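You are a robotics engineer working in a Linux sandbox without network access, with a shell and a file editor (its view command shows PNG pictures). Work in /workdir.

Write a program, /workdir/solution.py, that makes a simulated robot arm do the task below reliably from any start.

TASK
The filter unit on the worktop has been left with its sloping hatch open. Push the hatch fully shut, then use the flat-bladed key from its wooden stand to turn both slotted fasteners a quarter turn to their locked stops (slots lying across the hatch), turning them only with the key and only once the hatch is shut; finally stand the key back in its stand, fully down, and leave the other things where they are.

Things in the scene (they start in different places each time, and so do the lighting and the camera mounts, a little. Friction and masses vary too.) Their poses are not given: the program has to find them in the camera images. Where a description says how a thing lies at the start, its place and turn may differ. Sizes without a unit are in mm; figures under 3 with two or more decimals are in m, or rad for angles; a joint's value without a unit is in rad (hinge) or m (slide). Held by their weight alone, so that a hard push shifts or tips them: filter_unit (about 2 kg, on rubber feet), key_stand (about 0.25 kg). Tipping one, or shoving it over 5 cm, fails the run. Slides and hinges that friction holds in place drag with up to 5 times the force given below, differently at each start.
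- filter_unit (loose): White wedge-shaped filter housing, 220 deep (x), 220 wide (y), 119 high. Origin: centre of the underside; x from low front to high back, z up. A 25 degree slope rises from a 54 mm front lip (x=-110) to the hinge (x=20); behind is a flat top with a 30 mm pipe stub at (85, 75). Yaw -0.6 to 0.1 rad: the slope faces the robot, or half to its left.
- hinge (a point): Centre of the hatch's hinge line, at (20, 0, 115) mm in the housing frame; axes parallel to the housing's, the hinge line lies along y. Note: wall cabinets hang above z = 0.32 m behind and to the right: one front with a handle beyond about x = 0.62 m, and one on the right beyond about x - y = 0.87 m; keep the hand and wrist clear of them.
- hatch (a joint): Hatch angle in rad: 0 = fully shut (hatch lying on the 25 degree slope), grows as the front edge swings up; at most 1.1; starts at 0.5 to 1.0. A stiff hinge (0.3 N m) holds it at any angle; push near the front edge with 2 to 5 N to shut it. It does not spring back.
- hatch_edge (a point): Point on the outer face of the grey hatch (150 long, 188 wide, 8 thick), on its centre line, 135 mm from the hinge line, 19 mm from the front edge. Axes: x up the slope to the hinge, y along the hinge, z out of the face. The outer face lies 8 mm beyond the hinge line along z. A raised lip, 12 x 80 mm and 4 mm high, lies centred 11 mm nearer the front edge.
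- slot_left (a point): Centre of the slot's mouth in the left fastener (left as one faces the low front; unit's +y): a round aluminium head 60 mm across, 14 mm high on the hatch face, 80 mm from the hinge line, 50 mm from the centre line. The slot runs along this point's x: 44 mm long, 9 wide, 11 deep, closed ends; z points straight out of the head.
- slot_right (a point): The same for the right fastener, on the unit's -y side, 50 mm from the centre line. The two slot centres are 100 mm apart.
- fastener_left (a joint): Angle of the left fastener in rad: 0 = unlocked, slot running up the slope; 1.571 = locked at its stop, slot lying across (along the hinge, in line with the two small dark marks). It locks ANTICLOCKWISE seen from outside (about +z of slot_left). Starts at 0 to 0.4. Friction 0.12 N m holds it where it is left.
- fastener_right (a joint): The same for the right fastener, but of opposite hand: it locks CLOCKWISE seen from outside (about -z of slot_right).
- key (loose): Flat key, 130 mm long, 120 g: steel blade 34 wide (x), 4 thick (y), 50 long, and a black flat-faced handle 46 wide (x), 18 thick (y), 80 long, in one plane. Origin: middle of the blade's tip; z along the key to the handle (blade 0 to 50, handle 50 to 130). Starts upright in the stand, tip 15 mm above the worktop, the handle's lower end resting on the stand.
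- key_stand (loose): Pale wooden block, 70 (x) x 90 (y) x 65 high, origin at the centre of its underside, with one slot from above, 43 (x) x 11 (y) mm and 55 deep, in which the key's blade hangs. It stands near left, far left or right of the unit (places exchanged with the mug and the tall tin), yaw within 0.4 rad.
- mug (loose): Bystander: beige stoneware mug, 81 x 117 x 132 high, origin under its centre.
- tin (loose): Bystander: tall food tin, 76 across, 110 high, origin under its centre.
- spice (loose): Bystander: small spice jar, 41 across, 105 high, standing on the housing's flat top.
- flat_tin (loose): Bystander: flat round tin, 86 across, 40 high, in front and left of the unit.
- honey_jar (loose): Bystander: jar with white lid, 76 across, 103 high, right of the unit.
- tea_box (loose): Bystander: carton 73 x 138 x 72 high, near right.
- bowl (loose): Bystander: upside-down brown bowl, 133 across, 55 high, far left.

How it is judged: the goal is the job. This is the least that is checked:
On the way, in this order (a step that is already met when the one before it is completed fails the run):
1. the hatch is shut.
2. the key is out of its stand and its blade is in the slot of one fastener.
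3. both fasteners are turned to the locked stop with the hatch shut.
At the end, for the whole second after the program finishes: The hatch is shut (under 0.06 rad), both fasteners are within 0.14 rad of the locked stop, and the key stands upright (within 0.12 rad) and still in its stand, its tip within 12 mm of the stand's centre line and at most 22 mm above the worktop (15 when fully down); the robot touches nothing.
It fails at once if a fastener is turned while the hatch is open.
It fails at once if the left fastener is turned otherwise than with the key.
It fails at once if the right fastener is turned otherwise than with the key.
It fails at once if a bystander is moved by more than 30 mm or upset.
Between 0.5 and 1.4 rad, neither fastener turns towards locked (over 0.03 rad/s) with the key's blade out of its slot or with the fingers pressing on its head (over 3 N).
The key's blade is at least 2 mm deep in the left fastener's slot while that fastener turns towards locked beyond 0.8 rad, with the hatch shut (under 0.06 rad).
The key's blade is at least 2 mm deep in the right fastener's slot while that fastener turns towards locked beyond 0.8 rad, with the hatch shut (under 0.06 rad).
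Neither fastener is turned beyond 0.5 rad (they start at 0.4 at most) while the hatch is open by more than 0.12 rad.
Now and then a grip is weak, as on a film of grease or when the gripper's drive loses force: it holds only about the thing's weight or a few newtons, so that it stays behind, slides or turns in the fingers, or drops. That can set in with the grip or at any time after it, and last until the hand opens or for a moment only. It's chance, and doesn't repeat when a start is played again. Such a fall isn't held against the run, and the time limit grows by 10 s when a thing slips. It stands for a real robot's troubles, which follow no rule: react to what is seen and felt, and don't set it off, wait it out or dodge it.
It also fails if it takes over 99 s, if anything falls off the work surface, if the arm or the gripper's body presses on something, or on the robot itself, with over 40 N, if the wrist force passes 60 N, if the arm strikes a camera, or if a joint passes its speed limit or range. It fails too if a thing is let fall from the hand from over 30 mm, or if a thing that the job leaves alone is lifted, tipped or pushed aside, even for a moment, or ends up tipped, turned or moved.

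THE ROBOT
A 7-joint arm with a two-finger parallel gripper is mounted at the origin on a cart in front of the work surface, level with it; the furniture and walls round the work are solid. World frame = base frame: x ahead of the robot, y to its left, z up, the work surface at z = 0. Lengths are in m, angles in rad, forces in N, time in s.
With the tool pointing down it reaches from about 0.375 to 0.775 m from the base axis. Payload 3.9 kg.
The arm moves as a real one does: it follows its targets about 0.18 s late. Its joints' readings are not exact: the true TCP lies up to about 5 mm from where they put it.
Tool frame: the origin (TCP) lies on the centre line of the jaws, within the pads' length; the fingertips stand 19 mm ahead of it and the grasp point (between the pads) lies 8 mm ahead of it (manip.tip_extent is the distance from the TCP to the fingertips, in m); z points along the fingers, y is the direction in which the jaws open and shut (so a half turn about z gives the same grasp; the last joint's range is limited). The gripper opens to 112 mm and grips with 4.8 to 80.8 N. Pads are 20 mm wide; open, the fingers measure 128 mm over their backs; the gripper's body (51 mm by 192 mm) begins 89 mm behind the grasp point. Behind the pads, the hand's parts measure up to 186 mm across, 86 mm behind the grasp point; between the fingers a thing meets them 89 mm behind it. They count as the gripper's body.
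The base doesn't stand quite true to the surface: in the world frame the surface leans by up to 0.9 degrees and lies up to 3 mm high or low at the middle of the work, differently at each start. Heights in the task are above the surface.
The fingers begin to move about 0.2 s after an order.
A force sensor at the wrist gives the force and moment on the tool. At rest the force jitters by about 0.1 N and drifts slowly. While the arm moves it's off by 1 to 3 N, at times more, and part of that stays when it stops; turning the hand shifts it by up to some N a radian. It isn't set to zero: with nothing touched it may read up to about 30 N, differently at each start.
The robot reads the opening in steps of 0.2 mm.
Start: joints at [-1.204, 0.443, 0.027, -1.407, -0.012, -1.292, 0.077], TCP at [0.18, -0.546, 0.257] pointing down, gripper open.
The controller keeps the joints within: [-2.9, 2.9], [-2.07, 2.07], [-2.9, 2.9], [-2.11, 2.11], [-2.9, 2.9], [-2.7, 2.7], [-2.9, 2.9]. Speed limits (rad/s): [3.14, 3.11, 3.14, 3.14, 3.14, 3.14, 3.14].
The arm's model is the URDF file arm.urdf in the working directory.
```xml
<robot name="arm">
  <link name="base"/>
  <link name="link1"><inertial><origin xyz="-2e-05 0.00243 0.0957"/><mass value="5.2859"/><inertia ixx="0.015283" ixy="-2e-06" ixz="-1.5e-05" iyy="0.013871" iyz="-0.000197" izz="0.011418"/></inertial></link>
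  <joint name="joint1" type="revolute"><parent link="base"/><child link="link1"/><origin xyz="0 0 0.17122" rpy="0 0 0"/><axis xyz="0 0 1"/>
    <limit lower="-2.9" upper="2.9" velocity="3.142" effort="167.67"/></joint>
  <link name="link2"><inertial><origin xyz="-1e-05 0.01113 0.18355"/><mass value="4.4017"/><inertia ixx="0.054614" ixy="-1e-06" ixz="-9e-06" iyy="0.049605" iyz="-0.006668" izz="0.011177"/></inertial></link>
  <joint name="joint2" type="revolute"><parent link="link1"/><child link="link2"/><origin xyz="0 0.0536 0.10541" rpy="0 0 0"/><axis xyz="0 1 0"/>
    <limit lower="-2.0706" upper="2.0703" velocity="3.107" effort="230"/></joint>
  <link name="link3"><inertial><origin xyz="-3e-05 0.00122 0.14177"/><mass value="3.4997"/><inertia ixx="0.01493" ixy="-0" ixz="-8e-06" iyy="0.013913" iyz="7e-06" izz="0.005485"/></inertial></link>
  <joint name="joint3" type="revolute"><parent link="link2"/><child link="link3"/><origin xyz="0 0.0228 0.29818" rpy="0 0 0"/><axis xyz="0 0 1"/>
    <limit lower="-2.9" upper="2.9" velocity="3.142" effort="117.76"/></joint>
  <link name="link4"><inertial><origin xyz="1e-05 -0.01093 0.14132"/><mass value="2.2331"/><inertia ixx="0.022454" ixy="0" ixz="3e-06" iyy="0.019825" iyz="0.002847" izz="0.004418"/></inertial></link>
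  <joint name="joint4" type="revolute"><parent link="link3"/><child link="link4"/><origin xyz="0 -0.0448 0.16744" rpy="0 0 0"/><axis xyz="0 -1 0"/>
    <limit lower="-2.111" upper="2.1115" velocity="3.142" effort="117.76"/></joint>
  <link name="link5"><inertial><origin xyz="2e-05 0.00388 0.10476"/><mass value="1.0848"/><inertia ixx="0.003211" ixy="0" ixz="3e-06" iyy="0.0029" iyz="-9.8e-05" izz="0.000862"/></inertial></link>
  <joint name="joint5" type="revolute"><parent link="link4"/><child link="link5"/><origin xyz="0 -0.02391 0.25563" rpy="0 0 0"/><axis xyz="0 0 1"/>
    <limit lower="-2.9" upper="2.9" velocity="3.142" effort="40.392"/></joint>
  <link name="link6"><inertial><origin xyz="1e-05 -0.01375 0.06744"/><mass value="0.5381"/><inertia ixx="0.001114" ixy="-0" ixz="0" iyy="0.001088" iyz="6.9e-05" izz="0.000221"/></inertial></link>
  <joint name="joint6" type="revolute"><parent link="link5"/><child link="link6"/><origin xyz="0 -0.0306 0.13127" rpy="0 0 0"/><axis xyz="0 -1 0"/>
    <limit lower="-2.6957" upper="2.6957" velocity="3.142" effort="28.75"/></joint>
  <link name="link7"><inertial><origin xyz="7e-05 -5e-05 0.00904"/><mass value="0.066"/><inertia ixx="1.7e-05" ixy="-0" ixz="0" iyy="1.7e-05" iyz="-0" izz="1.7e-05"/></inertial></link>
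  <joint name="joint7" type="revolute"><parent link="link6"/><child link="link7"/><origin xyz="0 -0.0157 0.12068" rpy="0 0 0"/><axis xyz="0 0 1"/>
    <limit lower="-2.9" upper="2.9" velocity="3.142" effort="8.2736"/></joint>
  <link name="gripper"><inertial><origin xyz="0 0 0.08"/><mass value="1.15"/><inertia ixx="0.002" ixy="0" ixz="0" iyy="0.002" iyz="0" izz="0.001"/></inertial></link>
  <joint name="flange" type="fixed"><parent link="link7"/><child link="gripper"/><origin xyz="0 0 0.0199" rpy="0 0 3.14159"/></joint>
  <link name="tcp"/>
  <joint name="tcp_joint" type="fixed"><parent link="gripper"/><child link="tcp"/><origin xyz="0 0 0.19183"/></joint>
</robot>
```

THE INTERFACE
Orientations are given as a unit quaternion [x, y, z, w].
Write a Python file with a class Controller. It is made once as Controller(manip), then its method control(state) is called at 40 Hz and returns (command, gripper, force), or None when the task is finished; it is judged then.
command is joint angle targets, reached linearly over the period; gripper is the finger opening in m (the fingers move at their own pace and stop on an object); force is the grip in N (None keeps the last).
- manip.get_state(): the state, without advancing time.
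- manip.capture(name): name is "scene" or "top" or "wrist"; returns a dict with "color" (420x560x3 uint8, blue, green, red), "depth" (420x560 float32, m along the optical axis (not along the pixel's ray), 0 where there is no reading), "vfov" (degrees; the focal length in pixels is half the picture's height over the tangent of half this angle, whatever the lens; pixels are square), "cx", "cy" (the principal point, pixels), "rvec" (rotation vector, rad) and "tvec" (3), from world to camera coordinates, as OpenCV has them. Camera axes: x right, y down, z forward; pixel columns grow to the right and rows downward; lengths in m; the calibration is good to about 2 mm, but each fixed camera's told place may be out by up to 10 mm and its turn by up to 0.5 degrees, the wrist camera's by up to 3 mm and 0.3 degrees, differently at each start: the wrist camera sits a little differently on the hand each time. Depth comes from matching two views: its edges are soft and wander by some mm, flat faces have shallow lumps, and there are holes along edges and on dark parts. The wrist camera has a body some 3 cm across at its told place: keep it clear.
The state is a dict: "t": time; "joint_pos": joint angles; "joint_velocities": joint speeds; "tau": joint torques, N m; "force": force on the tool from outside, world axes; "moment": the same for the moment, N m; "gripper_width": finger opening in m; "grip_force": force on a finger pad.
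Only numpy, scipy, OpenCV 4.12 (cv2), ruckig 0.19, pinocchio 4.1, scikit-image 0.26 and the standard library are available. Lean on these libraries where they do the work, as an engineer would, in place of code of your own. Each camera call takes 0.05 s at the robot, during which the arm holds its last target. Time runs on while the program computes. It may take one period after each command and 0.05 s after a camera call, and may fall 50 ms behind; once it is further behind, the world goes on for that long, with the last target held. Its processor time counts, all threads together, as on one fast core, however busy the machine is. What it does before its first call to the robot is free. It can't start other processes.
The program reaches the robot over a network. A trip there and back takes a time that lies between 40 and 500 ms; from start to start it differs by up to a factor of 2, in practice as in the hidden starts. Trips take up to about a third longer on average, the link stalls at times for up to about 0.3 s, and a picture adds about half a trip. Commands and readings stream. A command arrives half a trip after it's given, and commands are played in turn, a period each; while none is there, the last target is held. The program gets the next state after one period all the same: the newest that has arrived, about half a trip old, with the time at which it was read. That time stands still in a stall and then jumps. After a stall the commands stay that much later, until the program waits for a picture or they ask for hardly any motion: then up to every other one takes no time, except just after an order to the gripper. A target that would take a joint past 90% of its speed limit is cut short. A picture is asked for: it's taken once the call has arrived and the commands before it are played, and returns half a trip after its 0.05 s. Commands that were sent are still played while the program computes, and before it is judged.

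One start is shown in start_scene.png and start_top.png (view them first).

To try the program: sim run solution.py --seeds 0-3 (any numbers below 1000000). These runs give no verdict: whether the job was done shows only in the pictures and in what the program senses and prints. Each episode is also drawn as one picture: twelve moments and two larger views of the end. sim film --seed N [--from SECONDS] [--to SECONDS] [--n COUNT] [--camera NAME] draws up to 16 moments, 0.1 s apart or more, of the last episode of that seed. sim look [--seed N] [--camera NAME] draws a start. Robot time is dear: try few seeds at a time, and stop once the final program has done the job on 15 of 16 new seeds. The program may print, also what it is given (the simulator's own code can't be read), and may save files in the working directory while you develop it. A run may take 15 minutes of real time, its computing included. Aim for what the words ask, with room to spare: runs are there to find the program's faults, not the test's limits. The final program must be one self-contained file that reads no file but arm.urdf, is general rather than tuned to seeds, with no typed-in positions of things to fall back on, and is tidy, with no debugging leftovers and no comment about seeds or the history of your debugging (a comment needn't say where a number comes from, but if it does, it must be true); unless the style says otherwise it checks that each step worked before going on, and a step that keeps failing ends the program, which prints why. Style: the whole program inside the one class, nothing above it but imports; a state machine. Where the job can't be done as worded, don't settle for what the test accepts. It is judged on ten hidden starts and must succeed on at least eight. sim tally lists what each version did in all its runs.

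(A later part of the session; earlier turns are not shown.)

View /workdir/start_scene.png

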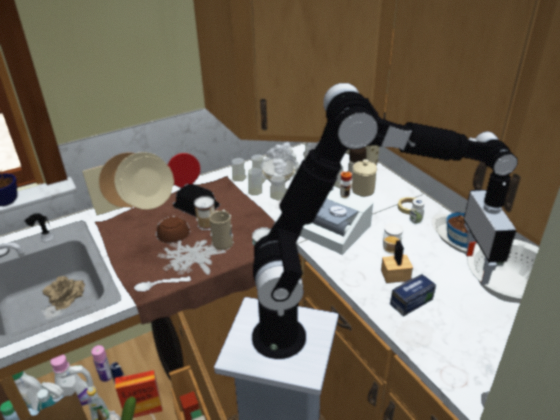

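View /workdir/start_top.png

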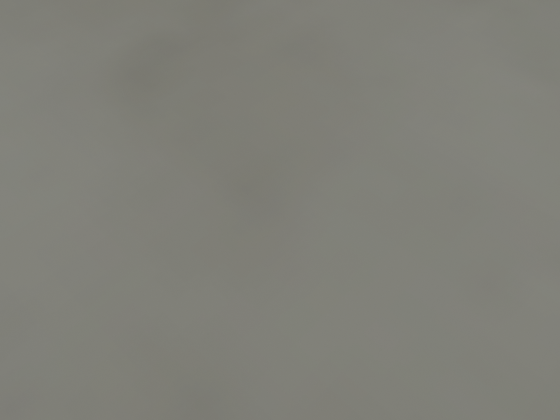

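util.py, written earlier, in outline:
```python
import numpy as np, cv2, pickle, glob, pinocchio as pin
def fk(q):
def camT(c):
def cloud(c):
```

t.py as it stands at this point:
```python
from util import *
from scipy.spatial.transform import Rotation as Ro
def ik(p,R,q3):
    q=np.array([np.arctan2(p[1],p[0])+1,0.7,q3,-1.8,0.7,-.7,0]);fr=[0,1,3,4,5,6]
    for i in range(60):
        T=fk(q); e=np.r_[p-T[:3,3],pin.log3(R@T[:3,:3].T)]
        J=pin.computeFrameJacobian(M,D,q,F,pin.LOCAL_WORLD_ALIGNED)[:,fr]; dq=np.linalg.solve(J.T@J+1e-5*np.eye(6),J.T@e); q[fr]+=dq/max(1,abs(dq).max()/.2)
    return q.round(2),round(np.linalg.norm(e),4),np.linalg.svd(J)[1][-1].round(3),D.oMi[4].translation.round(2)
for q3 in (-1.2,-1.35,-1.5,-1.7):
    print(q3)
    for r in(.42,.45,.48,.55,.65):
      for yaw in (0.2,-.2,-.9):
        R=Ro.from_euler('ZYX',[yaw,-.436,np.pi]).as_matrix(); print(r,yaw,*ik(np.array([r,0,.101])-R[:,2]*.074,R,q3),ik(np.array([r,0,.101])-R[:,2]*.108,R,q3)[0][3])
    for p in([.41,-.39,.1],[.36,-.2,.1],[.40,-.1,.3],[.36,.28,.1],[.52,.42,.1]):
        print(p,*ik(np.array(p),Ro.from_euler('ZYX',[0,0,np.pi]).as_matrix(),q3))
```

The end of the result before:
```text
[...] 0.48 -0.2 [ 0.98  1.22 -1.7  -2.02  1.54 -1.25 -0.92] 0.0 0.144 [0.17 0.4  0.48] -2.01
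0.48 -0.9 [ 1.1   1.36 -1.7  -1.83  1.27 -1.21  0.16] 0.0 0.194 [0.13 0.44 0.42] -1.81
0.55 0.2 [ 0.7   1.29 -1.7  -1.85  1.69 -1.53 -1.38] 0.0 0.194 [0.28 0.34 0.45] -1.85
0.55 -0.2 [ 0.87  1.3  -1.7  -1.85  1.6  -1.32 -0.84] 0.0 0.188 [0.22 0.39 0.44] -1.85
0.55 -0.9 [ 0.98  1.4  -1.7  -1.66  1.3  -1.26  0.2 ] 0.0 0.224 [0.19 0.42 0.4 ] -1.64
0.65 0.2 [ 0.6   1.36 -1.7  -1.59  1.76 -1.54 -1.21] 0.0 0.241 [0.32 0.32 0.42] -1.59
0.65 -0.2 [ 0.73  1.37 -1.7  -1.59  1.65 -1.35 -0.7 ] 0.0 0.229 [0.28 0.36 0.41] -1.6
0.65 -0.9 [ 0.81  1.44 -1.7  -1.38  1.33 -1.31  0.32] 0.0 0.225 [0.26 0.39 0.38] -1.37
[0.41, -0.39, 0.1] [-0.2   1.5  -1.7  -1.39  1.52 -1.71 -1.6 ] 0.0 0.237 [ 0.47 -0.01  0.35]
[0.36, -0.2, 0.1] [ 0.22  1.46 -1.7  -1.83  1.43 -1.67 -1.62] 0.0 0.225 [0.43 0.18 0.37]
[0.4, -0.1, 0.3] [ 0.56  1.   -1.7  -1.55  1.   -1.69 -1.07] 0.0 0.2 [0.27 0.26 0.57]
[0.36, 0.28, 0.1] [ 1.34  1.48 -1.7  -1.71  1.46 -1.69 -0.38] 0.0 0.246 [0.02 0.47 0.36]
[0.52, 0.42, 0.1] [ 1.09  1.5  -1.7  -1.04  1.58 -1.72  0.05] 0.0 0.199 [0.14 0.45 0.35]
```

```bash
cd /workdir; rm -f wl.txt; for s in $(seq 20 49); do echo $s $(sim look --seed $s --camera wrist | cut -d' ' -f2) >> wl.txt; done; cat > t.py <<'E'
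from util import *
def pads(im):
    c=im.astype(int); red=((c[...,2]>1.8*c[...,1])&(c[...,2]>1.8*c[...,0])&(c[...,2]>30)).astype(np.uint8); red[:200]=0; red[345:]=0; out=[]
    for a,b in((150,250),(360,470)):
        n,l,s,ce=cv2.connectedComponentsWithStats(cv2.morphologyEx(red[:,a:b],cv2.MORPH_CLOSE,np.ones((3,3)))); k=1+s[1:,4].argmax(); out+=[ce[k][0]+a,ce[k][1],s[k,4]]
    return np.array(out)
A=[]
for l in open('wl.txt'):
    s,p=l.split(); A.append(pads(cv2.imread(p)))
    if s in('28','29','39'): print(s,A[-1])
A=np.array(A);print(A.mean(0),A.std(0),(A.min(0)+A.max(0))/2)
for f in sorted(glob.glob('d/p1*')):
    d=pickle.load(open(f,'rb'))
    for k in(1,2,3):print(pads(d[k]['color']))
c=d[1];C=np.linalg.inv(fk(c['state']['joint_pos']))@camT(c); fo=210/np.tan(np.radians(c['vfov'])/2)
for m in [A.mean(0)]+[pads(pickle.load(open(f,'rb'))[1]['color']) for f in sorted(glob.glob('d/p1*'))]:
  o=[]
  for u,v in(m[:2],m[3:5]):
    r=C[:3,:3]@[(u-c['cx'])/fo,(v-c['cy'])/fo,1]; o.append(1e3*(C[:3,3]+r*(-.016-C[2,3])/r[2]))
  print(o,(o[0]+o[1])/2,o[1][1]-o[0][1])
E
python3 t.py
```

```text
28 [ 194.142   278.1585 1148.      413.0555  278.4346 1765.    ]
29 [ 196.4713  285.8877 1167.      417.3128  285.315  1854.    ]
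39 [ 198.575   279.8571 1120.      418.6251  279.8002 1862.    ]
[ 195.8397  281.7417 1138.2333  415.6433  281.7436 1804.1333] [ 2.1531  3.0515 52.6369  2.5059  2.917  52.7767] [ 196.0214  282.3259 1115.      415.6766  281.9009 1789.5   ]
[ 194.1568  278.1716 1148.      413.0453  278.4181 1765.    ]
[ 194.5831  277.9882 1185.      412.8277  278.0748 1764.    ]
[ 194.6675  277.8853 1194.      413.004   278.0593 1753.    ]
[ 196.4468  285.9245 1166.      417.31    285.3138 1858.    ]
[ 196.7763  286.0928 1207.      417.0466  285.0623 1847.    ]
[ 196.6005  286.4237 1199.      417.105   284.9276 1838.    ]
[ 198.5653  279.839  1118.      418.6045  279.8205 1866.    ]
[ 198.8649  280.1936 1162.      418.4754  279.5704 1832.    ]
[ 198.7895  280.3522 1164.      418.4607  279.5781 1832.    ]
[array([  2.0077, -57.205 , -16.    ]), array([  1.9634,  56.2728, -16.    ])] [  1.9856  -0.4661 -16.    ] 113.47778480248387
[array([  4.0408, -57.9327, -16.    ]), array([  3.8581,  54.7259, -16.    ])] [  3.9495  -1.6034 -16.    ] 112.65868686678206
[array([ -0.3907, -57.0535, -16.    ]), array([ -0.0831,  57.3624, -16.    ])] [ -0.2369   0.1545 -16.    ] 114.4159229860951
[array([  3.0922, -55.7266, -16.    ]), array([  3.0597,  57.6778, -16.    ])] [  3.0759   0.9756 -16.    ] 113.40437492244719
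```

```bash
cd /workdir; cat > solution.py <<'E'
import itertools

import cv2
import numpy as np
import pinocchio as pin
import ruckig
from scipy.optimize import least_squares


class Controller:
    """Shuts the filter unit's hatch, locks both fasteners with the key and stands the key back.

    A state machine: each state is a generator that yields once per control period and returns
    the name of the next state. Lengths are in m.

    Frames (pinocchio SE3, z always "up"):
      hand   at the TCP; z towards the wrist, x towards the wrist camera, y along the jaws' travel
      key    at the middle of the blade's tip; z towards the handle, x across the blade
      hatch  on the outer face midway between the fasteners; x towards the hinge
      slot   at the centre of the slot's mouth; x along the slot
      stand  at the centre of the top face; x along its slot
    """

    class Failure(Exception):
        """The job cannot go on."""

    DT = 0.025
    X, Y, Z = np.eye(3)

    # Robot
    JOINT_LIMITS = np.array([2.9, 2.07, 2.9, 2.11, 2.9, 2.7, 2.9]) - 0.015
    JOINT_SPEED = 1.6
    ELBOW_UP, ELBOW_OUT = -0.3, -1.5    # joint 3; swung out, it lets the wrist come near the base
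    FINGERTIP = 0.019
    OPEN, AJAR = 0.112, 0.05
    GRIP_FORCE = 70.0
    PAD_CENTRES = np.array([[0.002, 0.0572, 0.016], [0.002, -0.0563, 0.016]])   # as seen, when open
    HAND_SPHERES = np.array([[0.084, 0.014, 0.171, 0.018], [0, 0, 0.2, 0.04], [0, 0, 0.33, 0.04]]
                            + [[x, y, z, 0] for x in (-0.026, 0.026) for y in (-0.096, 0.096)
                               for z in (0.08, 0.165)])

    # Filter unit
    SLOPE = np.radians(25)
    HINGE = np.array([0.08, 0, -0.008])     # in the hatch frame
    SHUT = 0.03
    HEAD_RADIUS, HEAD_HEIGHT = 0.03, 0.014
    SIDES = {"left": 1, "right": -1}        # sign of both the fastener's y and its locking turn
    LOCKED = np.pi / 2
    LOCK_TOLERANCE = 0.06
    PLAY = 0.15                             # free turn of the centred blade in a slot
    ENGAGEMENT = 0.008

    # Key and stand
    BLADE, KEY_LENGTH = 0.05, 0.13
    STAND_HEIGHT = 0.065
    GRASP = 0.085                           # from the key's tip to the TCP

    def __init__(self, manip):
        cv2.setNumThreads(1)
        self.manip = manip
        self.model = pin.buildModelFromUrdf("arm.urdf")
        self.data = self.model.createData()
        self.tcp = self.model.getFrameId("tcp")
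        self.random = np.random.default_rng(0)
        self.state = manip.get_state()
        self.wrenches = []
        self.q = np.array(self.state["joint_pos"])
        self.opening = self.OPEN
        self.tries = {}
        self.told_mount = self.mount = None     # wrist camera in the hand: nominal, calibrated
        self.worktop = self.stand = self.hatch = None
        self.slots = {}
        self.side = None                        # the fastener being worked on
        self.grip = self.pose(z=-self.GRASP)    # the key in the hand
        self.machine = self.run()

    def control(self, state):
        self.state = state
        self.wrenches = self.wrenches[-5:] + [np.r_[state["force"], state["moment"]]]
        try:
            next(self.machine)
        except StopIteration:
            return None
        return self.q.copy(), self.opening, self.GRIP_FORCE

    # ------------------------------------------------------------------ state machine

    def run(self):
        states = {state.__name__: state for state in (
            self.survey, self.shut_hatch, self.check_hatch, self.take_key, self.carry_key,
            self.inspect, self.insert_key, self.turn_key, self.return_key)}
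        name = "survey"
        try:
            while name != "done":
                self.say(name)
                name = yield from states[name]()
            self.say("done: hatch shut, both fasteners locked, key in its stand")
        except self.Failure as failure:
            self.say(f"giving up in {name}: {failure}")

    def survey(self):
        """Calibrate the wrist camera, then sweep it from right to left over the worktop."""
        self.calibrate_camera()
        for bearing, elbow in ((-0.6, self.ELBOW_UP), (-0.05, -1.0), (0.55, self.ELBOW_UP)):
            viewpoint = self.pose(yaw=bearing) * self.pose(x=0.43, z=0.3, pitch=-0.2)
            yield from self.move(viewpoint, elbow=elbow)
            view = yield from self.look()
            if self.worktop is None:
                self.worktop = self.find_worktop(view)
            if self.stand is None:
                self.stand = self.find_stand(view)
            self.see_hatch(view)
            if self.stand is not None and self.hatch is not None and bearing > -0.5:
                return "shut_hatch"
        raise self.Failure("cannot find the " + ("hatch" if self.hatch is None else "key stand"))

    def shut_hatch(self):
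        """Push the hatch along its arc with the closed fingertips until it is felt to seat."""
        self.attempt("shutting the hatch", 3)
        start = self.hatch_angle()
        hinge = self.hatch * self.pose(*self.HINGE)
        attitude = (hinge * self.pose(pitch=self.SLOPE - start)).rotation

        def fingers(angle, gap=0.0):
            corner = 0.01 * abs(np.sin(angle - self.SLOPE))
            spot = (hinge * self.pose(pitch=angle - start)).act(
                np.array([-0.124, 0, 0.008 + corner + gap]))
            return pin.SE3(attitude, spot) * self.pose(z=self.FINGERTIP)

        self.opening = 0.0
        yield from self.move(fingers(start, 0.02) * self.pose(z=0.03), elbow=self.ELBOW_OUT)
        yield from self.move(fingers(start, 0.008))
        yield from self.settle()
        free = self.wrench()

        def push():
            return np.linalg.norm((self.wrench(2) - free)[:3])

        near = min(start, 0.05)
        yield from self.move(fingers(start), speed=0.03)
        blocked = yield from self.follow(lambda s: fingers(start + s * (near - start)), speed=0.06,
                                         stop=lambda: push() > 30)
        if not blocked:
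            seated = max(push(), 2) + 6
            yield from self.follow(lambda s: fingers(near - s * 0.1), speed=0.006,
                                   stop=lambda: push() > seated)
        self.hatch = hinge * self.pose(pitch=-start) * self.pose(*-self.HINGE)
        yield from self.move(self.target() * self.pose(z=0.04))
        return "check_hatch"

    def check_hatch(self):
        yield from self.move(self.over_hatch())
        if not self.see_hatch((yield from self.look())):
            raise self.Failure("lost sight of the hatch")
        return "take_key" if self.hatch_angle() < self.SHUT else "shut_hatch"

    def take_key(self):
        """Grip the handle by its flat faces and draw the key out of the stand."""
        self.attempt("taking the key", 5)
        self.opening = self.AJAR
        yield from self.travel(self.before_stand(), self.ELBOW_UP)
        view = yield from self.look()
        self.stand = self.find_stand(view)
        yield from self.move(self.stand * self.pose(z=self.GRASP - self.BLADE), speed=0.15)
        yield from self.settle()
        yield from self.set_fingers(0.0)
        yield from self.look()
        self.grip = self.pose(z=-self.GRASP)
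        yield from self.follow(lambda s: self.in_stand(self.BLADE - s * 0.065), speed=0.1)
        yield from self.move(self.before_stand())
        yield from self.look()
        return "carry_key"

    def carry_key(self):
        yield from self.travel(self.over_hatch(), self.ELBOW_OUT)
        return "inspect"

    def inspect(self):
        yield from self.move(self.over_hatch())
        view = yield from self.look()
        if not self.see_hatch(view):
            raise self.Failure("lost sight of the hatch")
        unlocked = self.unlocked()
        if not unlocked:
            return "return_key"
        self.side = unlocked[0]
        return "insert_key"

    def insert_key(self):
        self.attempt(f"locking the {self.side} fastener", 4)
        yield from self.move(self.in_slot(-0.012))
        yield from self.move(self.in_slot(-0.003))
        yield from self.look()
        free = self.wrench()
        blocked = yield from self.move(self.in_slot(self.ENGAGEMENT), speed=0.008,
                                       stop=lambda: np.linalg.norm((self.wrench(2) - free)[:3]) > 5)
        yield from self.look()
        if blocked:
            self.say("blocked")
            yield from self.move(self.in_slot(-0.015))
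            return "inspect"
        return "turn_key"

    def turn_key(self):
        free = self.wrench()
        axis = self.SIDES[self.side] * self.hatch.rotation[:, 2]
        full = self.LOCKED - self.slot_angle(self.side) + self.PLAY

        def torque():
            return -(self.wrench(2) - free)[3:] @ axis

        yield from self.follow(lambda s: self.in_slot(self.ENGAGEMENT, s * (full - 0.1)), spin=0.8)
        limit = torque() + 0.3
        yield from self.follow(lambda s: self.in_slot(self.ENGAGEMENT, full - 0.1 + s * 0.22), spin=0.15,
                               stop=lambda: torque() > limit)
        yield from self.move(self.in_slot(self.ENGAGEMENT, full - self.PLAY))
        yield from self.move(self.in_slot(-0.015, full - self.PLAY), speed=0.06)
        return "inspect"

    def return_key(self):
        yield from self.travel(self.before_stand(), self.ELBOW_UP)
        self.stand = self.find_stand((yield from self.look()))
        yield from self.move(self.in_stand(-0.015))
        yield from self.settle()
        free = self.wrench()
        yield from self.follow(lambda s: self.in_stand(-0.015 + s * 0.063), speed=0.03,
                               stop=lambda: np.linalg.norm((self.wrench(2) - free)[:3]) > 5)
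        yield from self.settle()
        yield from self.set_fingers(self.AJAR)
        yield from self.move(self.before_stand())
        yield from self.look()
        return "done"

    def attempt(self, step, limit):
        """Count a try at a step; too many end the program."""
        self.tries[step] = self.tries.get(step, 0) + 1
        if self.tries[step] > limit:
            raise self.Failure(f"{step} did not work in {limit} tries")

    def say(self, text):
        print(f"{self.state['t']:5.1f} s  {text}")

    # ------------------------------------------------------------------ geometry of the job

    @staticmethod
    def pose(x=0.0, y=0.0, z=0.0, roll=0.0, pitch=0.0, yaw=0.0):
        return pin.SE3(pin.rpy.rpyToMatrix(roll, pitch, yaw), np.array([x, y, z], float))

    @staticmethod
    def frame(origin, z, x):
        """The frame with the given z axis whose x axis is nearest to the given one."""
        y = np.cross(z, x)
        y /= np.linalg.norm(y)
        return pin.SE3(np.column_stack([np.cross(y, z), y, z]), np.array(origin, float))

    @staticmethod
    def local(frame, points):
        return (points - frame.translation) @ frame.rotation

    def hatch_angle(self):
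        return self.SLOPE - np.arcsin(self.hatch.rotation[:, 0] @ self.worktop.rotation[:, 2])

    def slot_angle(self, side):
        along = self.hatch.rotation.T @ self.slots[side].rotation[:, 0]
        return self.SIDES[side] * np.arctan2(along[1], along[0])

    def unlocked(self):
        return [side for side in self.SIDES
                if self.slot_angle(side) < self.LOCKED - self.LOCK_TOLERANCE]

    def over_hatch(self):
        """Hand pose from which the camera sees a fastener on either side of the key."""
        return self.hatch * self.pose(y=0.004, z=0.045, pitch=0.15) * self.pose(z=self.GRASP)

    def before_stand(self):
        """Hand pose that puts the camera straight above the stand."""
        return self.stand * self.pose(x=-0.085, y=-0.008, z=0.125)

    def in_slot(self, depth, turn=0.0):
        """Hand pose with the key's tip at a depth in the slot, turned towards locked."""
        key = self.slots[self.side] * self.pose(z=-depth, yaw=self.SIDES[self.side] * turn)
        return key * self.grip.inverse()

    def in_stand(self, depth):
        """Hand pose with the key's tip at a depth in the stand.

        Near a wall cabinet the key leans towards the robot as it leaves the slot.
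        """
        outward = self.frame(self.stand.translation, self.Z, self.stand.translation)

        def hand(depth, lean):
            key = self.stand * self.pose(z=-depth)
            key.rotation = pin.exp3(-lean * outward.rotation[:, 1]) @ key.rotation
            return key * self.grip.inverse()

        lean = next((a for a in np.arange(0, 0.3, 0.05) if self.clear(hand(-0.015, a))), 0.3)
        return hand(depth, lean * np.clip((0.025 - depth) / 0.03, 0, 1))

    def clear(self, hand):
        """Whether the hand, wrist and camera keep out of the wall cabinets."""
        x, y, z = self.local(hand.inverse(), self.HAND_SPHERES[:, :3]).T
        r = self.HAND_SPHERES[:, 3]
        return not np.any((z + r > 0.32) & ((x + r > 0.62) | (x - y + r * np.sqrt(2) > 0.87)))

    # ------------------------------------------------------------------ motion

    def forward(self, q):
        pin.framesForwardKinematics(self.model, self.data, q)
        return self.data.oMf[self.tcp] * self.pose(roll=np.pi)

    def target(self):
        return self.forward(self.q)

    def hand(self):
        return self.forward(np.array(self.state["joint_pos"]))

    def inverse(self, goal, q, elbow):
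        """Joint angles near q for a hand pose, with joint 3 fixed; None if there are none."""
        free = [0, 1, 3, 4, 5, 6]
        q = q.copy()
        q[2] = elbow
        for _ in range(40):
            hand = self.forward(q)
            error = np.r_[goal.translation - hand.translation,
                          pin.log3(goal.rotation @ hand.rotation.T)]
            if np.linalg.norm(error) < 1e-6:
                return q if np.all(np.abs(q) < self.JOINT_LIMITS) else None
            jacobian = pin.computeFrameJacobian(self.model, self.data, q, self.tcp,
                                                pin.LOCAL_WORLD_ALIGNED)
            step = np.linalg.solve(jacobian[:, free], error)
            q[free] += step / max(1, np.abs(step).max() / 0.2)
        return None

    def move(self, goal, **options):
        """Straight move of the hand; see follow."""
        start = self.target()
        turn = pin.log3(start.rotation.T @ goal.rotation)
        shift = goal.translation - start.translation
        return (yield from self.follow(lambda s: pin.SE3(start.rotation @ pin.exp3(s * turn),
                                                         start.translation + s * shift), **options))

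    def travel(self, goal, elbow):
        """Move between the stand and the unit in an arch over what stands on the worktop."""
        start = self.target()
        turn = pin.log3(start.rotation.T @ goal.rotation)
        a, d = start.translation, goal.translation
        b, c = np.r_[a[:2], 0.28], np.r_[d[:2], 0.28]

        def arch(s):
            r = 1 - s
            return pin.SE3(start.rotation @ pin.exp3(s * s * (3 - 2 * s) * turn),
                           r**3 * a + 3 * r * r * s * b + 3 * r * s * s * c + s**3 * d)

        return (yield from self.follow(arch, elbow=elbow))

    def follow(self, path, speed=0.45, spin=1.5, elbow=None, stop=None):
        """Take the hand along path(0..1). If stop() comes true, halt and return True."""
        knots = np.linspace(0, 1, 21)
        first = self.q[2]
        last = first if elbow is None else elbow
        poses = [path(s) for s in knots]
        joints = [self.q]
        for s, pose in zip(knots[1:], poses[1:]):
            joints.append(self.inverse(pose, joints[-1], first + s * (last - first)))
            if joints[-1] is None:
                raise self.Failure(f"the arm cannot reach {np.round(pose.translation, 3)}")
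        steps = [a.actInv(b) for a, b in zip(poses, poses[1:])]
        rates = np.array([max(np.linalg.norm(step.translation) for step in steps),
                          max(np.linalg.norm(pin.log3(step.rotation)) for step in steps),
                          np.abs(np.diff(joints, axis=0)).max()]) / knots[1] + 1e-4
        request, profile = ruckig.InputParameter(1), ruckig.Trajectory(1)
        request.current_position, request.target_position = [0.0], [1.0]
        request.max_velocity = [min(np.array([speed, spin, self.JOINT_SPEED]) / rates)]
        request.max_acceleration = [min(np.array([1.0, 5.0, 4.0]) / rates)]
        request.max_jerk = [8 * request.max_acceleration[0]]
        ruckig.Ruckig(1).calculate(request, profile)
        for t in np.arange(self.DT, profile.duration + self.DT, self.DT):
            if stop is not None and stop():
                self.q = np.array(self.state["joint_pos"])
                return True
            s = profile.at_time(min(t, profile.duration))[0][0]
            q = self.inverse(path(s), self.q, first + s * (last - first))
            if q is None:
                raise self.Failure("a joint has come to its limit")
            self.q = q
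            yield
        return False

    def settle(self):
        """Wait until the arm has caught up with its target."""
        for _ in range(40):
            yield
            if (np.abs(self.state["joint_pos"] - self.q).max() < 0.004
                    and np.abs(self.state["joint_velocities"]).max() < 0.015):
                return

    def set_fingers(self, opening):
        """Order an opening and wait until the fingers have moved and come to rest."""
        self.opening = opening
        start = width = self.state["gripper_width"]
        since = ordered = self.state["t"]
        while self.state["t"] < ordered + 2.5:
            yield
            if abs(self.state["gripper_width"] - width) > 0.0003:
                width, since = self.state["gripper_width"], self.state["t"]
            if abs(width - start) > 0.002 and self.state["t"] > since + 0.2:
                return

    def wrench(self, samples=4):
        return np.mean(self.wrenches[-samples:], axis=0)

    # ------------------------------------------------------------------ vision

    def capture(self):
        """A wrist picture with its camera matrix, its pixels' rays and the camera's told pose."""
        view = dict(self.manip.capture("wrist"))
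        rows, columns = np.indices(view["depth"].shape)
        focal = len(rows) / 2 / np.tan(np.radians(view["vfov"]) / 2)
        view["matrix"] = np.array([[focal, 0, view["cx"]], [0, focal, view["cy"]], [0, 0, 1]])
        view["rays"] = np.dstack([(columns - view["cx"]) / focal, (rows - view["cy"]) / focal,
                                  np.ones(rows.shape)])
        view["told"] = pin.SE3(pin.exp3(np.ravel(view["rvec"])), np.ravel(view["tvec"])).inverse()
        return view

    def look(self):
        """Let the arm come to rest and take a wrist picture."""
        yield from self.settle()
        return self.place(self.capture())

    def place(self, view):
        """Add the hand's and camera's poses and the world points (NaN in holes) to a picture."""
        view["hand"] = view["told"] * self.told_mount.inverse()
        view["camera"] = view["hand"] * self.mount
        depth = np.where(view["depth"] > 0, view["depth"], np.nan)
        view["points"] = self.local(view["camera"].inverse(), view["rays"] * depth[..., None])
        return view

    def calibrate_camera(self):
        """Find where the camera really sits on the hand from its rays to the open red pads."""
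        view = self.capture()
        self.told_mount = self.hand().actInv(view["told"])
        blue, green, red = cv2.split(view["color"].astype(np.float32))
        mask = ((red > 1.8 * np.maximum(blue, green)) & (red > 30)).astype(np.uint8)
        mask = cv2.morphologyEx(mask, cv2.MORPH_CLOSE, np.ones((3, 3)))
        _, _, stats, centres = cv2.connectedComponentsWithStats(mask)
        centres = centres[stats[:, cv2.CC_STAT_AREA] > 500]
        rays = np.c_[centres, np.ones(len(centres))] @ np.linalg.inv(view["matrix"]).T
        rays = rays @ self.told_mount.rotation.T / np.linalg.norm(rays, axis=1, keepdims=True)
        across = [pin.skew(rays[np.argmax(rays @ (pad - self.told_mount.translation))])
                  for pad in self.PAD_CENTRES]
        position = np.linalg.lstsq(np.vstack(across), np.concatenate(
            [a @ pad for a, pad in zip(across, self.PAD_CENTRES)]), rcond=None)[0]
        if np.linalg.norm(position - self.told_mount.translation) > 0.007:
            self.say("the pads are not seen clearly: using the camera's told place")
            position = self.told_mount.translation
        self.mount = pin.SE3(self.told_mount.rotation, position)

    @staticmethod
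    def rectify(view, image, plane, radius, pixel):
        """An image resampled on a frame's xy plane: columns along x, rows along y, both +-radius."""
        seen = view["camera"].actInv(plane)
        homography = view["matrix"] @ np.column_stack(
            [seen.rotation[:, :2] * pixel, seen.act(np.array([-radius, -radius, 0]))])
        size = 2 * round(radius / pixel) + 1
        return cv2.warpPerspective(image, homography, (size, size),
                                   flags=cv2.INTER_LINEAR | cv2.WARP_INVERSE_MAP)

    @staticmethod
    def blobs(mask, least):
        """The masks of the connected regions of at least so many pixels."""
        count, labels, stats, _ = cv2.connectedComponentsWithStats(mask.astype(np.uint8))
        return [labels == i for i in range(1, count) if stats[i, cv2.CC_STAT_AREA] >= least]

    @staticmethod
    def rectangle(points):
        """Centre, (long, short) sides and the long side's direction of the box round 2D points."""
        centre, sides, degrees = cv2.minAreaRect((points * 1000).astype(np.float32))
        angle = np.radians(degrees) + (np.pi / 2 if sides[0] < sides[1] else 0)
        return np.array(centre) / 1000, np.sort(sides)[::-1] / 1000, angle

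    @staticmethod
    def nearest_half_turn(angle, reference=0.0):
        return (angle - reference + np.pi / 2) % np.pi - np.pi / 2 + reference

    def fit_plane(self, points, plane, bands):
        """Refit a frame's xy plane to the points within ever narrower bands of it."""
        for band in bands:
            near = points[np.abs(self.local(plane, points)[:, 2]) < band]
            if len(near) < 50:
                return None
            centre = near.mean(axis=0)
            normal = np.linalg.eigh(np.cov(near.T))[1][:, 0]
            normal = normal * np.sign(normal[2])
            origin = plane.translation + normal * ((centre - plane.translation) @ normal)
            plane = self.frame(origin, normal, plane.rotation[:, 0])
        return plane

    def find_worktop(self, view):
        plane = self.fit_plane(view["points"][::4, ::4].reshape(-1, 3), self.pose(),
                               (0.02, 0.006, 0.003, 0.002))
        if plane is None:
            raise self.Failure("cannot see the worktop")
        return plane

    def find_stand(self, view):
        """The stand's frame from its wood-coloured 90 x 70 mm top face, or None."""
        top = self.worktop * self.pose(z=self.STAND_HEIGHT)
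        height = self.local(top, view["points"])[..., 2]
        wood = cv2.inRange(cv2.cvtColor(view["color"], cv2.COLOR_BGR2HSV), (9, 55, 50), (28, 200, 255))
        level = cv2.morphologyEx((np.abs(height) < 0.008).astype(np.uint8), cv2.MORPH_CLOSE, np.ones((3, 3)))
        for blob in self.blobs(wood & level, 600):
            points = view["points"][blob & np.isfinite(height)]
            plane = pin.SE3(top.rotation, points.mean(axis=0))
            plane = plane * self.pose(z=np.median(self.local(plane, points)[:, 2]))
            lit = view["color"][..., 2] > 0.75 * np.median(view["color"][blob, 2])
            close = cv2.dilate(blob.astype(np.uint8), np.ones((11, 11)))
            face = self.rectify(view, wood * (lit & close), plane, 0.09, 0.0005) > 127
            centre, sides, angle = self.rectangle(np.argwhere(face)[:, ::-1] * 0.0005 - 0.09)
            if np.abs(sides - (0.09, 0.07)).max() < 0.009:
                return plane * self.pose(*centre, yaw=self.nearest_half_turn(angle + np.pi / 2))
        return None

    def see_hatch(self, view):
        """Update the hatch and slot frames from a picture; False if they are not all in it."""
        points = view["points"][::2, ::2].reshape(-1, 3)
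        hatch = self.find_hatch(points[(points[:, 2] > 0.05) & (points[:, 2] < 0.23)])
        if hatch is None:
            return False
        slots = {side: self.find_slot(view, hatch, sign) for side, sign in self.SIDES.items()}
        if any(slot is None for slot in slots.values()):
            return False
        left, right = slots["left"].translation, slots["right"].translation
        if abs(np.linalg.norm(left - right) - 0.1) > 0.004:
            return False
        normal = hatch.rotation[:, 2]
        self.hatch = self.frame((left + right) / 2 - self.HEAD_HEIGHT * normal, normal,
                                np.cross(left - right, normal))
        self.slots = slots
        self.say(f"  hatch at {self.hatch_angle():.3f} rad, fasteners at "
                 f"{self.slot_angle('left'):.2f} and {self.slot_angle('right'):.2f} rad")
        return True

    def find_hatch(self, points):
        """Among the largest planes, the one with two round heads 100 mm apart on it, or None."""
        rest = points[::5]
        for _ in range(5):
            if len(rest) < 100:
                break
            a, b, c = rest[self.random.integers(len(rest), size=(3, 300))]
            normals = np.cross(b - a, c - a)
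            normals /= np.linalg.norm(normals, axis=1, keepdims=True) + 1e-12
            inliers = np.abs(rest @ normals.T - np.sum(a * normals, axis=1)) < 0.002
            best = np.argmax(inliers.sum(axis=0) * (np.abs(normals[:, 2]) > 0.7))
            plane = self.fit_plane(rest, self.frame(a[best], normals[best], self.X), (0.002, 0.002))
            rest = rest[~inliers[:, best]]
            if plane is None:
                continue
            for one, other in itertools.combinations(self.find_heads(points, plane), 2):
                if abs(np.linalg.norm(one - other) - 0.1) < 0.012:
                    normal, middle = plane.rotation[:, 2], (one + other) / 2
                    back = np.cross(one - other, normal)
                    hatch = self.frame(middle, normal, back * np.sign(back[:2] @ middle[:2]))
                    x, y, _ = np.abs(self.local(hatch, points)).T
                    face = (x < 0.055) & (y < 0.085) & (np.hypot(x, y - 0.05) > 0.04)
                    return self.fit_plane(points[face], hatch, (0.004, 0.0015))
        return None

    def find_heads(self, points, plane):
        """Where on a plane there are round patches as high and as wide as a fastener's head."""
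        cell, cells = 0.003, 160
        local = self.local(plane, points)
        raised = local[np.abs(local[:, 2] - self.HEAD_HEIGHT) < 0.005]
        grid = np.histogram2d(raised[:, 0], raised[:, 1], (np.arange(cells + 1) - cells / 2) * cell)[0]
        grid = cv2.morphologyEx((grid > 0).astype(np.uint8), cv2.MORPH_CLOSE, np.ones((3, 3)))
        grid = cv2.morphologyEx(grid, cv2.MORPH_OPEN, np.ones((3, 3)))
        grid = cv2.morphologyEx(grid, cv2.MORPH_CLOSE, np.ones((7, 7)))
        heads = []
        for blob in self.blobs(grid, 170):
            centre, radius = cv2.minEnclosingCircle(np.argwhere(blob).astype(np.float32))
            if abs(radius * cell - self.HEAD_RADIUS) < 0.007:
                heads.append(plane.act(np.r_[(np.array(centre) + 0.5 - cells / 2) * cell, 0]))
        return heads

    def find_slot(self, view, hatch, sign):
        """A slot's frame: its centre from the head's rim, its direction from its dark floor."""
        radius, pixel = 0.045, 0.00025
        head = hatch * self.pose(y=sign * 0.05, z=self.HEAD_HEIGHT)
        grey = cv2.cvtColor(view["color"], cv2.COLOR_BGR2GRAY).astype(np.float32)
        for reach in (0.007, 0.002):
            image = cv2.GaussianBlur(self.rectify(view, grey, head, radius, pixel), (0, 0), 1.5)
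            # The head's wall shows on the side towards the camera; elsewhere the outline is the rim.
            bearings = np.linspace(0, 2 * np.pi, 120, endpoint=False)
            spokes = np.c_[np.cos(bearings), np.sin(bearings)]
            spokes = spokes[spokes @ head.actInv(view["camera"].translation)[:2] < self.HEAD_RADIUS]
            radii = self.HEAD_RADIUS + np.arange(-reach, reach, pixel / 2)
            samples = (spokes[:, None] * radii[:, None] + radius) / pixel
            profiles = cv2.remap(image, samples.astype(np.float32), None, cv2.INTER_LINEAR)
            rim = spokes * radii[np.argmax(np.abs(np.gradient(profiles, axis=1)), axis=1), None]
            fit = least_squares(lambda c: np.linalg.norm(rim - c, axis=1) - self.HEAD_RADIUS,
                                np.zeros(2), loss="soft_l1", f_scale=0.0003, x_scale=0.001, gtol=1e-12)
            head = head * self.pose(*fit.x)
        image = self.rectify(view, grey, head, radius, pixel)
        spots = np.dstack(np.indices(image.shape)[::-1]) * pixel - radius
        distance = np.linalg.norm(spots, axis=2)
        metal, floor = np.percentile(image[distance < 0.026], 70), np.percentile(image[distance < 0.007], 15)
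        bars = self.blobs((distance < 0.026) & (image < (metal + floor) / 2), 1000)
        if not bars or np.median(np.abs(fit.fun)) > 0.001:
            return None
        bar = max(bars, key=lambda blob: np.sum(blob & (distance < 0.007)))
        along = np.linalg.eigh(np.cov(spots[bar].T))[1][:, 1]
        yaw = self.nearest_half_turn(np.arctan2(along[1], along[0]), sign * np.pi / 4)
        return head * self.pose(yaw=yaw)
E
cat > wrap.txt <<'E'


import pickle as _pk, time as _tm, traceback as _tb
_Base = Controller
class Controller(_Base):
    def __init__(s, m):
        s._log=[]; s._views=[]; s._said=[]; s._name=''
        super().__init__(m)
    def say(s,t):
        super().say(t); s._said.append((s.state['t'],t))
        if not t.startswith(' '): s._name=t
    def capture(s,*a):
        v=super().capture(*a)
        s._views.append(dict({k:v[k] for k in('color','depth','vfov','cx','cy','rvec','tvec')},state=s.state,name=s._name,cam=a))
        return v
    def control(s,st):
        try: r=super().control(st)
        except Exception: print(_tb.format_exc()); r=None
        s._log.append(dict(st,q=s.q.copy(),name=s._name,opening=s.opening))
        if r is None or len(s._log)==3700:
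            f='d/r_%d.pkl'%(int(_tm.time()*1000)%10**8); print(f)
            _pk.dump(dict(log=s._log,views=s._views,said=s._said),open(f,'wb'))
        return r
E
cat >> util.py <<'E'
import solution
class Replay:
    def __init__(s,views): s.v=views; s.i=0
    def get_state(s): return s.v[0]['state']
    def capture(s,n): return s.v[s.i]
def replay(views):
    m=Replay(views); c=solution.Controller(m); c.calibrate_camera()
    def get(i):
        m.i=i; c.state=views[i]['state']; return c.place(c.capture())
    c.worktop=c.find_worktop(get(1)); return c,get
def sp(T): return None if T is None else (str((T.translation*1e3).round(1))+str(pin.rpy.matrixToRpy(T.rotation).round(3)))
E
cat > t.py <<'E'
from util import *
import time
for f in sorted(glob.glob('d/p1*')):
    d=pickle.load(open(f,'rb')); c,get=replay([d[i] for i in(1,2,3,5)]); print(sp(c.mount),sp(c.worktop))
    for i in(1,2,3):
        t=time.process_time(); v=get(i); print(sp(c.find_stand(v)),c.see_hatch(v),sp(c.hatch),time.process_time()-t)
        if c.slots: print(np.linalg.norm(c.slots['left'].translation-c.slots['right'].translation))
E
OMP_NUM_THREADS=1 python3 t.py
```

```text
[ 83.1  13.1 172.1][ 2.868 -0.    -1.571] [ 0.1  0.  -5.4][ 0.001 -0.011 -0.   ]
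[ 478.6 -183.    64.8][ 0.003 -0.011 -0.137] False None 0.021305548000000007
  5.7 s    hatch at 0.523 rad, fasteners at 0.14 and 0.35 rad
[ 477.7 -182.    65. ][ 0.003 -0.011 -0.139] True [554.6  82.3 132. ][ 0.011  0.08  -0.833] 0.04463716700000003
0.09945057367466338
  8.0 s    hatch at 0.523 rad, fasteners at 0.14 and 0.34 rad
[ 477.6 -182.1   65.2][ 0.003 -0.011 -0.134] True [554.2  82.1 132.1][ 0.01   0.08  -0.833] 0.03797584499999995
0.09949347085500757
[ 86.   14.7 169.6][ 2.868 -0.    -1.571] [-0.   0.   0.7][-0.012 -0.001  0.   ]
  3.0 s    hatch at 0.765 rad, fasteners at 0.05 and 0.22 rad
[ 359.6 -366.5   70.6][-0.011 -0.005 -0.356] True [ 485.6 -101.9  151.5][-0.01   0.32  -0.738] 0.04154471599999998
0.0997268914669429
  5.8 s    hatch at 0.765 rad, fasteners at 0.05 and 0.23 rad
None True [486.2 -98.4 151.9][-0.008  0.32  -0.735] 0.029945251999999978
0.09925805165257333
  8.1 s    hatch at 0.766 rad, fasteners at 0.05 and 0.23 rad
None True [486.3 -98.4 151.9][-0.009  0.32  -0.733] 0.03396575300000004
0.09909166610858579
[ 83.4  15.6 171. ][ 2.868 -0.    -1.571] [ 0.1  0.1 -8.6][ 0.015 -0.009 -0.   ]
[ 422.4 -389.9   54.6][ 0.017 -0.006 -0.184] False None 0.033214292000000034
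  5.6 s    hatch at 0.818 rad, fasteners at 0.38 and 0.27 rad
None True [536.6 -80.2 148.7][ 0.019  0.375 -0.151] 0.029959252000000047
0.1001291752001305
  7.9 s    hatch at 0.819 rad, fasteners at 0.38 and 0.27 rad
None True [536.7 -79.9 148.8][ 0.019  0.376 -0.152] 0.02970009100000004
0.10002669526291581
```

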